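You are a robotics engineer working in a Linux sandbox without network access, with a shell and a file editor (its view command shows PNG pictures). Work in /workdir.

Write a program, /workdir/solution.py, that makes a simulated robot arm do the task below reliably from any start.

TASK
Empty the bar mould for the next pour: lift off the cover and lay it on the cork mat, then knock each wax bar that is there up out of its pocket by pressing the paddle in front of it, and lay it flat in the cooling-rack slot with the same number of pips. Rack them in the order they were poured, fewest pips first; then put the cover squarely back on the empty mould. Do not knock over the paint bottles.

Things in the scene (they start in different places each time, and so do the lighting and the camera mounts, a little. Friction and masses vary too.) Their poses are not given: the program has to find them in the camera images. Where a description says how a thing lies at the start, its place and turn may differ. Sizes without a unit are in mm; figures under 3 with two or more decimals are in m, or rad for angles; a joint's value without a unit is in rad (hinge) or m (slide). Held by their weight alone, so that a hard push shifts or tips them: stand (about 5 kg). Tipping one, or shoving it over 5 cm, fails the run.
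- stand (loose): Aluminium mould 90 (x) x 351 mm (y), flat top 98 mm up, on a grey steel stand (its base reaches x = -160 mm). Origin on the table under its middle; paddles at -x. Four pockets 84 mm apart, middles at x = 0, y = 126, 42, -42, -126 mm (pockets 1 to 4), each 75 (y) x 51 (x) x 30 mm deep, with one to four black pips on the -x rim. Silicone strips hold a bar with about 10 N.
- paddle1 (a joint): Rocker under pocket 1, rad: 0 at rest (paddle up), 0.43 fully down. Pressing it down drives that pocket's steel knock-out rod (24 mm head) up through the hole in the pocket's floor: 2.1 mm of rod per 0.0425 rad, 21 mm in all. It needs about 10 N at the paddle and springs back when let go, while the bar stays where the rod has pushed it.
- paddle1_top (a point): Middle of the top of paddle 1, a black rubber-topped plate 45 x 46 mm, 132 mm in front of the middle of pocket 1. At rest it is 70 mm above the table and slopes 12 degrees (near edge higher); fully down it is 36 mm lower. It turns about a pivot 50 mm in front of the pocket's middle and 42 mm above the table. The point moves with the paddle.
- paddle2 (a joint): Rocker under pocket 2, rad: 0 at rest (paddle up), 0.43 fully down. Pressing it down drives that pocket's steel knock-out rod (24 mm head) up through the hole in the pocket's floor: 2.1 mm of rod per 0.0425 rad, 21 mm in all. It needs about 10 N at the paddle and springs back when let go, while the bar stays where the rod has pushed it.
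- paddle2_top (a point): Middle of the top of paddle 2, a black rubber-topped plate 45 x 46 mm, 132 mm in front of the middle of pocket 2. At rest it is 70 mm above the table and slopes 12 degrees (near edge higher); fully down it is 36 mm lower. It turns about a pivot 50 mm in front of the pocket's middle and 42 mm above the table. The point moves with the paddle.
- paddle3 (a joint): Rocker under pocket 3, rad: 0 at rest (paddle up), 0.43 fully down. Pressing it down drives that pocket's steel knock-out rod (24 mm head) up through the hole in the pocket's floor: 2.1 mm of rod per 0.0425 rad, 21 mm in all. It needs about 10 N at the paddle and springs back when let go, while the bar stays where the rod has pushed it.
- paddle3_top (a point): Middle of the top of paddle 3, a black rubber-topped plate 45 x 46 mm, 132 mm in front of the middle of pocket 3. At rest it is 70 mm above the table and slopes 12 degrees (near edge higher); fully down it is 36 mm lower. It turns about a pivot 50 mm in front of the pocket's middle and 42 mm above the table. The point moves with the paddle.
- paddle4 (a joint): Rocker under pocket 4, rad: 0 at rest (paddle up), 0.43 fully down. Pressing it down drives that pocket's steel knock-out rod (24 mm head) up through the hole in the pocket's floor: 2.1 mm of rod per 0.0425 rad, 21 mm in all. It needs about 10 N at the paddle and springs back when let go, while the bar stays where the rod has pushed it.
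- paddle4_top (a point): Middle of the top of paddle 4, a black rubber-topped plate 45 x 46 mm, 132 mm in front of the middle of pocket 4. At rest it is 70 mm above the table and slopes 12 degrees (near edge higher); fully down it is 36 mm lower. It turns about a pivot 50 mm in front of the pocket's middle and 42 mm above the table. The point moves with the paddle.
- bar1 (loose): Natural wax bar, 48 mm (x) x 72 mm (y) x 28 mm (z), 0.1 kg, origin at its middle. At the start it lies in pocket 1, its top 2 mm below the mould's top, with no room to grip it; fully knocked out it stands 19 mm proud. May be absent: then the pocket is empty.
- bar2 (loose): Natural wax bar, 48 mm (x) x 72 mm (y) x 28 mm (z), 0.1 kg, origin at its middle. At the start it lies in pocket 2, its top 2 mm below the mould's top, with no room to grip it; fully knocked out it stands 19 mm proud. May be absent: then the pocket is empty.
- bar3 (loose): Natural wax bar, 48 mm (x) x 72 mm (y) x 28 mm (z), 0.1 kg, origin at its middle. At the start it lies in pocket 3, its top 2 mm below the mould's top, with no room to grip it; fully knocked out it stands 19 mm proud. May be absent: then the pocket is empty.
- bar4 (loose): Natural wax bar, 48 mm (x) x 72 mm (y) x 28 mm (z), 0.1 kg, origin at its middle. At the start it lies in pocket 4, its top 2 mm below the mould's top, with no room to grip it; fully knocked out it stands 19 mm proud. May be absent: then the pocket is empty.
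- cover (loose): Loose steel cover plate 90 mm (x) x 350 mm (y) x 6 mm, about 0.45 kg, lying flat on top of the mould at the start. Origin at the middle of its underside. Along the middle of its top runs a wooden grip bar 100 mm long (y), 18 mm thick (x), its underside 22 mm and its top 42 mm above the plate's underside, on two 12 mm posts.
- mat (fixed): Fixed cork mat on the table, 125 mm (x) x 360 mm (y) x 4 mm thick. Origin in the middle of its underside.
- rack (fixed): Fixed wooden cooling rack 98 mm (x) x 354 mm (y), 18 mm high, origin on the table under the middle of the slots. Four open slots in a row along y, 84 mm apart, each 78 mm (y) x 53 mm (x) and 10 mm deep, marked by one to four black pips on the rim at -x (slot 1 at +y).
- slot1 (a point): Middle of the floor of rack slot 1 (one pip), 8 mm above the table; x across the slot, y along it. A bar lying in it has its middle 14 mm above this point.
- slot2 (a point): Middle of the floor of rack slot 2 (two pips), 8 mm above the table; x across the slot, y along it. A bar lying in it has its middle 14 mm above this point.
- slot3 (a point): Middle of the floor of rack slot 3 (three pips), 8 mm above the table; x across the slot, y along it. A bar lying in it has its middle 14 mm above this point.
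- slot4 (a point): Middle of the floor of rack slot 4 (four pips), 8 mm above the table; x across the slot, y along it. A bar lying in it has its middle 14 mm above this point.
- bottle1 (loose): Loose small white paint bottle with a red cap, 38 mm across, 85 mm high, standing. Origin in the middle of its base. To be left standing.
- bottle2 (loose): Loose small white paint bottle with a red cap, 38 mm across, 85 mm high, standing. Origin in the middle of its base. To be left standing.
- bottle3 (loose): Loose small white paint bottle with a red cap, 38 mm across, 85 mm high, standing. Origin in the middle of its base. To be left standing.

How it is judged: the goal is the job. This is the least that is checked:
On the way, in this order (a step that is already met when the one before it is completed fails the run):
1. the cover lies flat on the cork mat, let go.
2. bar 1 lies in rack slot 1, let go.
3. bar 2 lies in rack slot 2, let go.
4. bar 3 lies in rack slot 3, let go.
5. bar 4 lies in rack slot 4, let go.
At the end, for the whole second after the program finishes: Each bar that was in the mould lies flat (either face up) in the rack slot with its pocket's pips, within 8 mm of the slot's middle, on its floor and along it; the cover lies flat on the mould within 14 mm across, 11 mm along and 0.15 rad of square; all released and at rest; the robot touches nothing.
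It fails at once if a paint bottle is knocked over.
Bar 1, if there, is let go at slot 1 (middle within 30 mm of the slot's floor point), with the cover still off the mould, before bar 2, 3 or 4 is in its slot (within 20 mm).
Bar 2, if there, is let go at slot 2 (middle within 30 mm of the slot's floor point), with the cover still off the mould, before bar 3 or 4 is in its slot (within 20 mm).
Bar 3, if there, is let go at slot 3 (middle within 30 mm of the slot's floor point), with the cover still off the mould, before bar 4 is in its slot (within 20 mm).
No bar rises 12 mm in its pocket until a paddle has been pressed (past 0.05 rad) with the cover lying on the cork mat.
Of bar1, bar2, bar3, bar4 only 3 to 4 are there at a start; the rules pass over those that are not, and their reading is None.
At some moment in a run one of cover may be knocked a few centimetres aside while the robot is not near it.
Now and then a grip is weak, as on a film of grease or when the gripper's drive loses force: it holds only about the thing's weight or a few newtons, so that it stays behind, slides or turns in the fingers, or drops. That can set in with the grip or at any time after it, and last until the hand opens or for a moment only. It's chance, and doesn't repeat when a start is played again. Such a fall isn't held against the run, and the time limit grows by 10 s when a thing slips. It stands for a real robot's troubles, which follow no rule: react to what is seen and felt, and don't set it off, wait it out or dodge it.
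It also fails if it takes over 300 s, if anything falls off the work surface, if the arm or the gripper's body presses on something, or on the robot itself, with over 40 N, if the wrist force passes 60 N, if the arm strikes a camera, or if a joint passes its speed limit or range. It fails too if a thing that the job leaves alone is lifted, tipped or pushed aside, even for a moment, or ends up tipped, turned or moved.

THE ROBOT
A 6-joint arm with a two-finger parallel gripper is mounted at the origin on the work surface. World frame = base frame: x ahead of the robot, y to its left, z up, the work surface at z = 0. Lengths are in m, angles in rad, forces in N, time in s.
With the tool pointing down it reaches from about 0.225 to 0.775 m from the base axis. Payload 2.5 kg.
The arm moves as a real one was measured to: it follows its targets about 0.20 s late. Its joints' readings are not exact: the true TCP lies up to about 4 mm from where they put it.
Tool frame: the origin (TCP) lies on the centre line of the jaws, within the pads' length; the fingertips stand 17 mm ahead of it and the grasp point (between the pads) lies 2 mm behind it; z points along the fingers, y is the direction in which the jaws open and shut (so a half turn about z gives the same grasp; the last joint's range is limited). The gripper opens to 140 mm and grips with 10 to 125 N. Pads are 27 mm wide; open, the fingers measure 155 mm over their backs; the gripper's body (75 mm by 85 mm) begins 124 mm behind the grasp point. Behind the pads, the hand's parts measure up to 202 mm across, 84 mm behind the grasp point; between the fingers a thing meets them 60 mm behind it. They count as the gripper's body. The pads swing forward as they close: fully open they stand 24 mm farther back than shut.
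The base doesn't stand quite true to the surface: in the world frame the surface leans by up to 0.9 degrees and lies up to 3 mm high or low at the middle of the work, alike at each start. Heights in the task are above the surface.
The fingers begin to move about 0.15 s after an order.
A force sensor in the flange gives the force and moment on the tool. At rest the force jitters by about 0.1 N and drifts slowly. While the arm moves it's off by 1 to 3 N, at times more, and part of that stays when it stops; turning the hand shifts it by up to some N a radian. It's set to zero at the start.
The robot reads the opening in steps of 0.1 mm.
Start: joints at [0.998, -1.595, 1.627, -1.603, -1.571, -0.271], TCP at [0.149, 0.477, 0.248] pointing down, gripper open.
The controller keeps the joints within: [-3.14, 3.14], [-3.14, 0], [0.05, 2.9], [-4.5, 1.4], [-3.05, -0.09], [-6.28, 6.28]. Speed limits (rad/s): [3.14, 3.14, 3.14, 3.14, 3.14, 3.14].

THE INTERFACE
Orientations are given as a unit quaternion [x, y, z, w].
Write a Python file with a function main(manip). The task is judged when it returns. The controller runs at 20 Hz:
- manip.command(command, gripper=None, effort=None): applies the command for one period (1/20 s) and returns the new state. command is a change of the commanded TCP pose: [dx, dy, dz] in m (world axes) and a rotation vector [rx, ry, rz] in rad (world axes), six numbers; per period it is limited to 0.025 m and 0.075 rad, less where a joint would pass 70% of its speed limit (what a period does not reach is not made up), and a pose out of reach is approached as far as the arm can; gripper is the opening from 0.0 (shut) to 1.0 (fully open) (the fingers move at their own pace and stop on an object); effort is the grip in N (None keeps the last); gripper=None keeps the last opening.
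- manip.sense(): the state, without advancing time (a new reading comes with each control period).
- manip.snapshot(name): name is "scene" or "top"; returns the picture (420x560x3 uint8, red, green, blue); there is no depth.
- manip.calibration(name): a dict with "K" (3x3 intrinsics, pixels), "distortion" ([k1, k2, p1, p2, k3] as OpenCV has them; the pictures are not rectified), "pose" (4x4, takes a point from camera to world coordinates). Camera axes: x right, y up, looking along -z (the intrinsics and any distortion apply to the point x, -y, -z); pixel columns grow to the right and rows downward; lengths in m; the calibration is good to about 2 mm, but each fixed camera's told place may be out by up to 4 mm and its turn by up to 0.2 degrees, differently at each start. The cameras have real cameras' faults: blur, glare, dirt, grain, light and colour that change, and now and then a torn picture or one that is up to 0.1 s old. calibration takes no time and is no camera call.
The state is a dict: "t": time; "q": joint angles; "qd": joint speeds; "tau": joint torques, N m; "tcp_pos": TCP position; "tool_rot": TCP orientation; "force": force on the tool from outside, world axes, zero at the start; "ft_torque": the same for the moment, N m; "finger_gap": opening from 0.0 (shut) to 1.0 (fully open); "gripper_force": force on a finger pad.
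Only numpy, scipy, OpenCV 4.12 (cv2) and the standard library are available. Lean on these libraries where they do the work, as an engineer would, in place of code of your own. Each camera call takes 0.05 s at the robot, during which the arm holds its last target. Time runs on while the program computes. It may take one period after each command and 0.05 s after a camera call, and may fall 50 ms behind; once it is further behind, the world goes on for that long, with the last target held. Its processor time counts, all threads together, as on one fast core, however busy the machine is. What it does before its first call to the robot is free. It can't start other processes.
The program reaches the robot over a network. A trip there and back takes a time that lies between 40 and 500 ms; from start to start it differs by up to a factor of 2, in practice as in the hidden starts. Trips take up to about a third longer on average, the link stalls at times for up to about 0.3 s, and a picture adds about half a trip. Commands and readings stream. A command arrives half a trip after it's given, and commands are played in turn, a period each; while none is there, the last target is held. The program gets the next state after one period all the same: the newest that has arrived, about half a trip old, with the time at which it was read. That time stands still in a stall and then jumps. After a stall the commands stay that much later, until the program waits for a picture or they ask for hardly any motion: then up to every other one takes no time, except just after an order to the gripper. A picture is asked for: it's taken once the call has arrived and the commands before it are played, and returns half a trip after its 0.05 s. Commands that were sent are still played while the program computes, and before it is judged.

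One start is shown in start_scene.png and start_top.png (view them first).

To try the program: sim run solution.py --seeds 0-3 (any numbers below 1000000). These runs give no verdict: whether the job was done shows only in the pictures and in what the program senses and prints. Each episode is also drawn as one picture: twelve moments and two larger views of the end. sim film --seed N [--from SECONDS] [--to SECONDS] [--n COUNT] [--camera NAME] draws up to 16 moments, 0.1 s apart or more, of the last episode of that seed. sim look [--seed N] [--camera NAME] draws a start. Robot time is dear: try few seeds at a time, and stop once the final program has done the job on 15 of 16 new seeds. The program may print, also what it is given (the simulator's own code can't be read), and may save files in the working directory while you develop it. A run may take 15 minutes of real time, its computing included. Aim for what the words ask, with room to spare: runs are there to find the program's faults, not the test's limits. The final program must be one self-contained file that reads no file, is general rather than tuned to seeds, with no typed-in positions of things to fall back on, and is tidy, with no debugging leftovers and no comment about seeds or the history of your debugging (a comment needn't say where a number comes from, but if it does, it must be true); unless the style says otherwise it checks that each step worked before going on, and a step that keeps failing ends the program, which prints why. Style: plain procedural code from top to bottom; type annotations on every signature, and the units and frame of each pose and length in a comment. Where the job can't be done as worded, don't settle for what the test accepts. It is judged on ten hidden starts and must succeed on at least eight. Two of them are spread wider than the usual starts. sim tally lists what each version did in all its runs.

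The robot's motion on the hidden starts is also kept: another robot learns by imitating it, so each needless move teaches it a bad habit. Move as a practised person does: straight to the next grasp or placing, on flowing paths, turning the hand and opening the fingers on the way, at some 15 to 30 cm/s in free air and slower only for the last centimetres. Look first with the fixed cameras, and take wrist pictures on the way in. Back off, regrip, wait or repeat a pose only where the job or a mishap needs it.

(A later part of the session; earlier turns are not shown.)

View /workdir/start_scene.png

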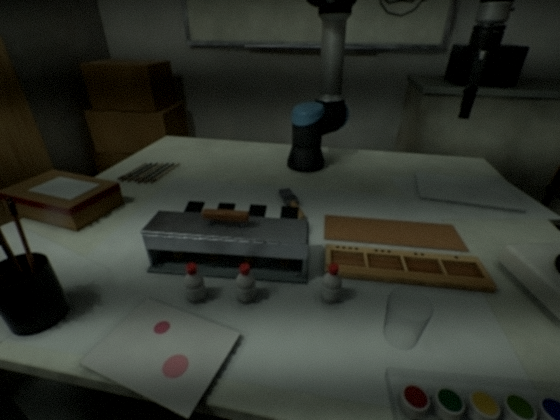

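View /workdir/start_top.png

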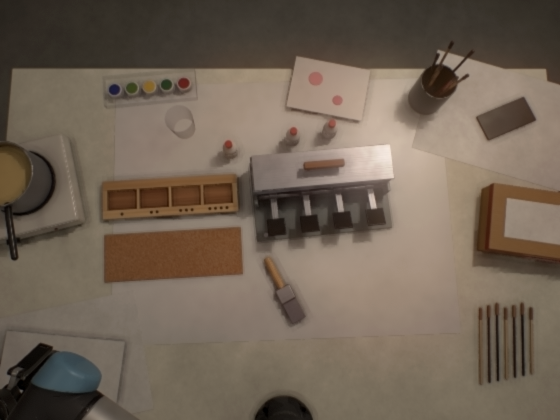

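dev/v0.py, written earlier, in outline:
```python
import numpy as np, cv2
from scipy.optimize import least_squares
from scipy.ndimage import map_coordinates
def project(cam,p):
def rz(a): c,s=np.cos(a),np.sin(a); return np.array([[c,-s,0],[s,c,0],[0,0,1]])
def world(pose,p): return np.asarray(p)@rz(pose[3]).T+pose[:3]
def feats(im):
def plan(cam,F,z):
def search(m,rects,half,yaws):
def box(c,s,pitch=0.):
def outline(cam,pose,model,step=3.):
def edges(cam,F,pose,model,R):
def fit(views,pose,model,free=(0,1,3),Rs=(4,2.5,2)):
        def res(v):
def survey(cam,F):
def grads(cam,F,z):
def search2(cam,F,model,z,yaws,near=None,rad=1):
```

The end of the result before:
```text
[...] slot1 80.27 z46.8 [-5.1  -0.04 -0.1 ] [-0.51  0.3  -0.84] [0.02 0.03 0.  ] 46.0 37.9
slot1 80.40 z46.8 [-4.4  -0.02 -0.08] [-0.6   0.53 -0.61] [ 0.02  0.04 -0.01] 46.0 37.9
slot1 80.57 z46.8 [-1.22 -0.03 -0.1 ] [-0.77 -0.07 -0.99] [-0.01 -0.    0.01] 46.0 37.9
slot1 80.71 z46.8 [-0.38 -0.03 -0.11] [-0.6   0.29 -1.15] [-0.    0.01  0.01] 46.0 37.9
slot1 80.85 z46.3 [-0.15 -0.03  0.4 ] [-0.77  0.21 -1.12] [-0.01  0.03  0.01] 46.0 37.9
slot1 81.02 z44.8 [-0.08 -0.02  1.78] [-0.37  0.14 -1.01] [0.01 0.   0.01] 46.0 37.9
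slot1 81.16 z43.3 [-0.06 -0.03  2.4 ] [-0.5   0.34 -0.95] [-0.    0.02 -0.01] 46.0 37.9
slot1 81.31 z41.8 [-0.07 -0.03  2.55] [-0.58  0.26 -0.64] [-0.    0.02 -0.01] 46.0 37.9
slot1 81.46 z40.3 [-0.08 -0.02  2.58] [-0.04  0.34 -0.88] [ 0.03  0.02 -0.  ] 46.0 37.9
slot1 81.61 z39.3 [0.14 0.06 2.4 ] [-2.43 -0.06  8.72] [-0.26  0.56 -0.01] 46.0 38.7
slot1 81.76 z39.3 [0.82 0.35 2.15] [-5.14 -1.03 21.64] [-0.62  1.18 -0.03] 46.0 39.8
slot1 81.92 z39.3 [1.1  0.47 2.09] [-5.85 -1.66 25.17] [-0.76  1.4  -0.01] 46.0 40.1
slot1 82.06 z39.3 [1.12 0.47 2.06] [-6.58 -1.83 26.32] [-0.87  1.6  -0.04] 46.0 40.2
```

```bash
cd /workdir; python - <<'E'
import pickle,glob,cv2,numpy as np
for f in sorted(glob.glob('data/cap*.pkl')):
    d=pickle.load(open(f,'rb'))
    for n in('top','scene'):
        a,b=[cv2.GaussianBlur(i.astype('f4').mean(2),(0,0),1.5) for i in d['im'][n]]
        r=np.abs(a/a.mean()-b/b.mean()).mean(1); sh=cv2.phaseCorrelate(a,b)[0]
        if r.max()>.02 or np.hypot(*sh)>.1: print(f,n,r.max().round(3),r.argmax(),np.median(r).round(3),np.round(sh,2),(a.mean()/b.mean()).round(2))
o=[]
for f in glob.glob('data/e1*'):
    cal,O,log,pics=pickle.load(open(f,'rb'))
    for n,sl in(('top',np.s_[120:300,100:470]),('scene',np.s_[150:330,100:470])):
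        im=pics[-1][2][n].astype('f4'); im/=np.median(im[110:330,100:460].reshape(-1,3),0); s=im.mean(2)+.15
        w=(2*im[...,1]-im[...,0]-im[...,2])/s
        g=lambda x:np.dstack([x]*3)
        o.append(np.hstack([im[sl][...,::-1]*200,g(w[sl]*400+100),g(((im[...,0]-im[...,2])/s)[sl]*200+60)]))
cv2.imwrite('m.png',cv2.resize(np.clip(np.vstack(o),0,255).astype('u1'),None,fx=1.6,fy=1.6))
E
```

View /workdir/m.png

```text
data/cap0.pkl scene 0.191 332 0.092 [0.01 0.  ] 1.01
data/cap10839.pkl scene 0.199 335 0.088 [-0.01  0.  ] 0.99
data/cap16721.pkl scene 0.022 330 0.009 [-0. -0.] 1.01
data/cap2.pkl scene 0.065 336 0.028 [0. 0.] 1.0
data/cap2066.pkl top 0.091 256 0.051 [-0.  0.] 1.03
data/cap2066.pkl scene 0.044 367 0.021 [-0.  0.] 1.01
data/cap24639.pkl top 0.183 131 0.095 [-0. -0.] 0.97
data/cap24639.pkl scene 0.223 332 0.108 [0.01 0.  ] 1.01
data/cap26672.pkl top 0.089 321 0.041 [ 0. -0.] 0.99
data/cap26672.pkl scene 0.127 329 0.058 [ 0.01 -0.  ] 1.03
data/cap3.pkl top 0.077 282 0.039 [0.   0.01] 1.03
data/cap3.pkl scene 0.049 322 0.023 [-0.  0.] 1.01
data/cap30224.pkl top 0.237 327 0.127 [-0.01 -0.  ] 0.99
data/cap33727.pkl scene 0.044 332 0.021 [-0.01  0.  ] 1.0
data/cap90121.pkl top 0.02 111 0.011 [-0.  0.] 1.0
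data/cap90369.pkl top 0.079 276 0.045 [-0.01  0.  ] 1.02
data/cap9909.pkl scene 0.025 56 0.009 [-0.    0.01] 1.0
```

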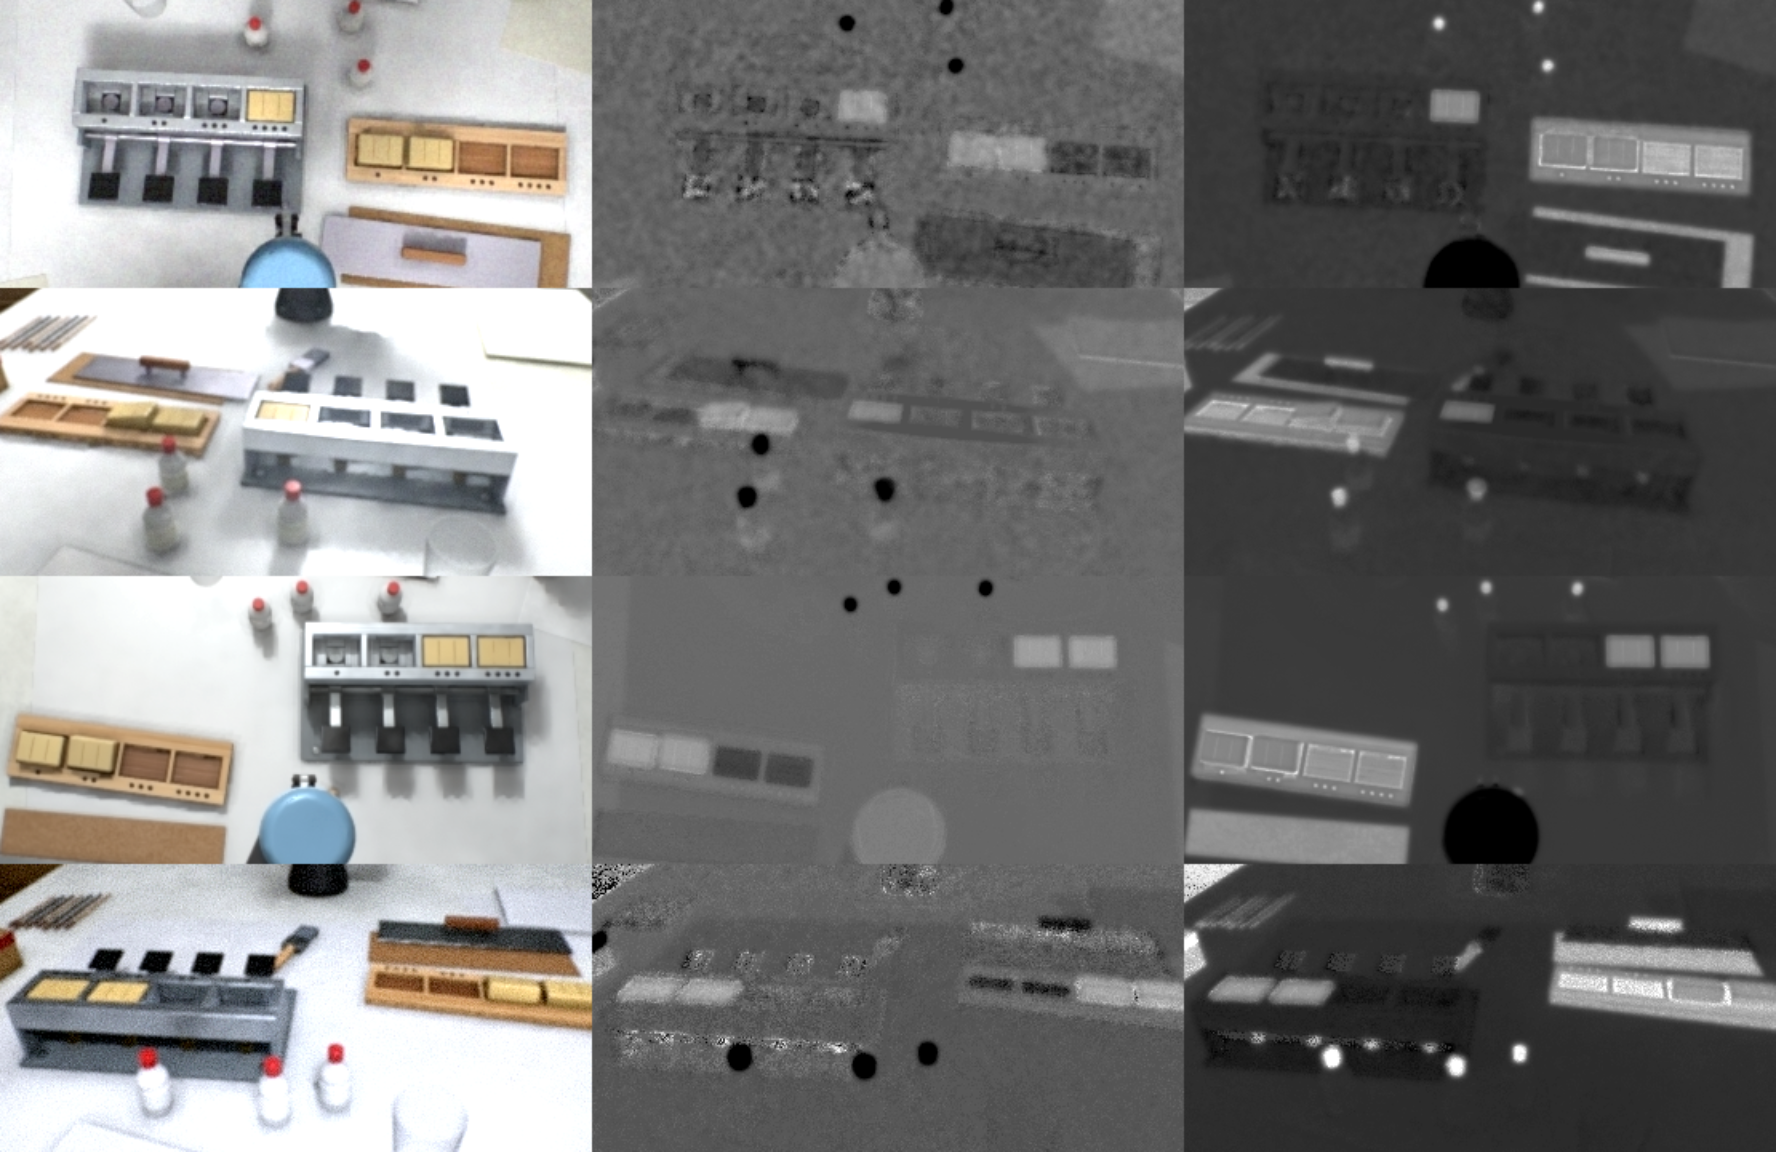

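```bash
cd /workdir; sim film --seed 7 --from 21 --to 36 --n 16 --camera top; sim film --seed 6 --from 19 --to 34 --n 16 --camera top; python - <<'E'
import sys;sys.path.insert(0,'dev')
from v0 import *
import pickle,glob
for f in glob.glob('data/e1*'):
    cal,O,log,pics=pickle.load(open(f,'rb')); print(O['mat'])
    for nm,s,im in pics[4:10]+pics[-1:]:
        print(nm,round(s['t'],1),np.round(search2(cal['scene'],feats(im['scene']),COVER,.04,np.arange(-.4,.4,.04)),3))
E
```

```text
picture: /workdir/pics/part_0_7.png
picture: /workdir/pics/part_1_6.png
[ 0.36916097 -0.27734995  0.001036   -0.11781403]
onmat 19.4 [ 0.564  0.806 -0.54   0.12 ]
overpad 26.0 [ 0.645  0.382 -0.232 -0.2  ]
pressed 34.6 [ 0.482  0.806 -0.54   0.12 ]
overbar 37.2 [ 0.534  0.806 -0.54   0.16 ]
gripbar 40.3 [ 0.501  0.806 -0.54   0.16 ]
overslot 47.1 [ 0.582  0.81  -0.56   0.08 ]
end 84.7 [ 0.531  0.378 -0.232 -0.2  ]
[ 0.31781153  0.29562076 -0.005256   -0.05538447]
onmat 21.9 [ 0.564  0.442  0.388 -0.04 ]
overpad 27.2 [ 0.627  0.778 -0.568  0.08 ]
pressed 34.5 [ 0.616  0.782 -0.568  0.08 ]
overbar 37.0 [ 0.536  0.77  -0.564 -0.2  ]
gripbar 40.3 [ 0.548  0.77  -0.572 -0.   ]
overslot 47.5 [ 0.564  0.542  0.384 -0.12 ]
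end 87.6 [ 0.624  0.782 -0.568  0.12 ]
```

View /workdir/pics/part_0_7.png

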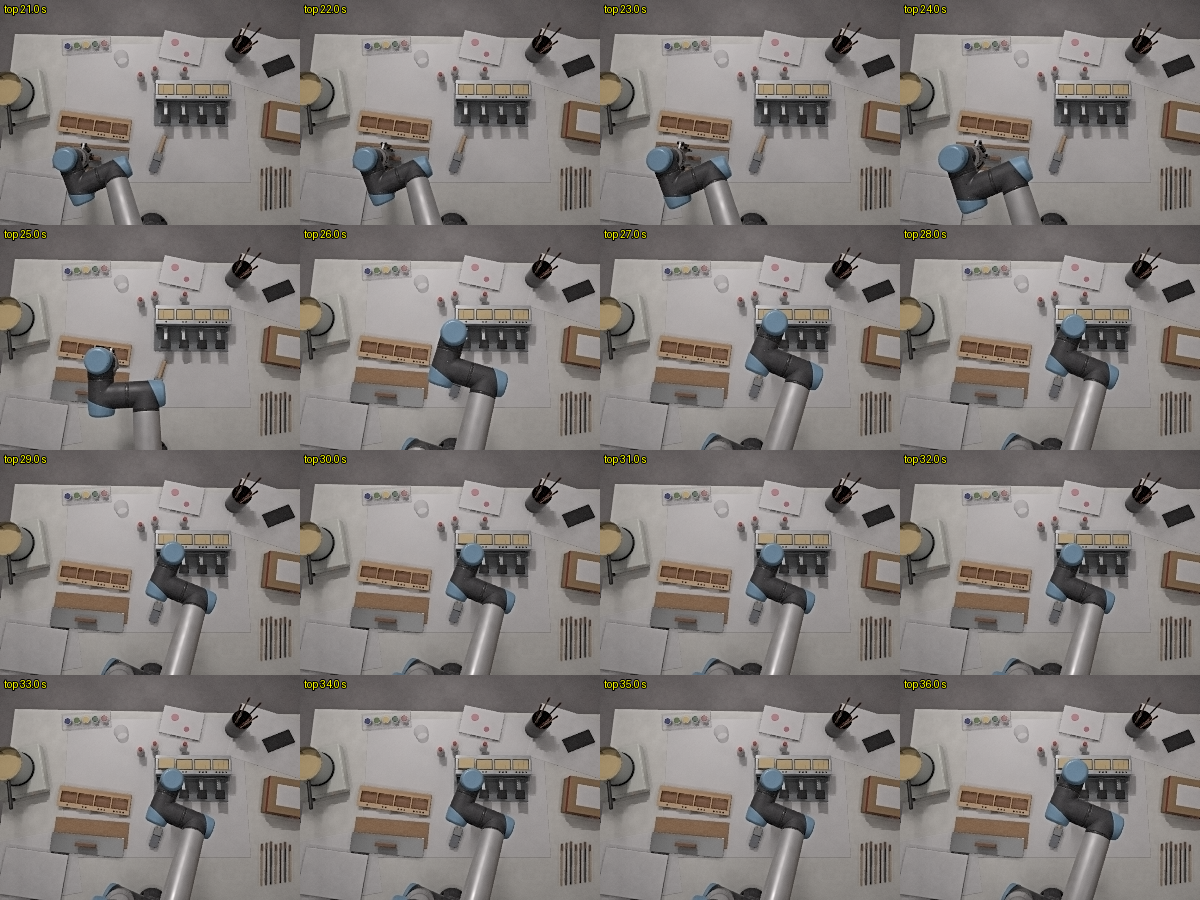

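```bash
cd /workdir; sim film --seed 7 --from 19 --to 26.5 --n 16 --camera scene
```

View /workdir/pics/part_2_7.png

```text
picture: /workdir/pics/part_2_7.png
```

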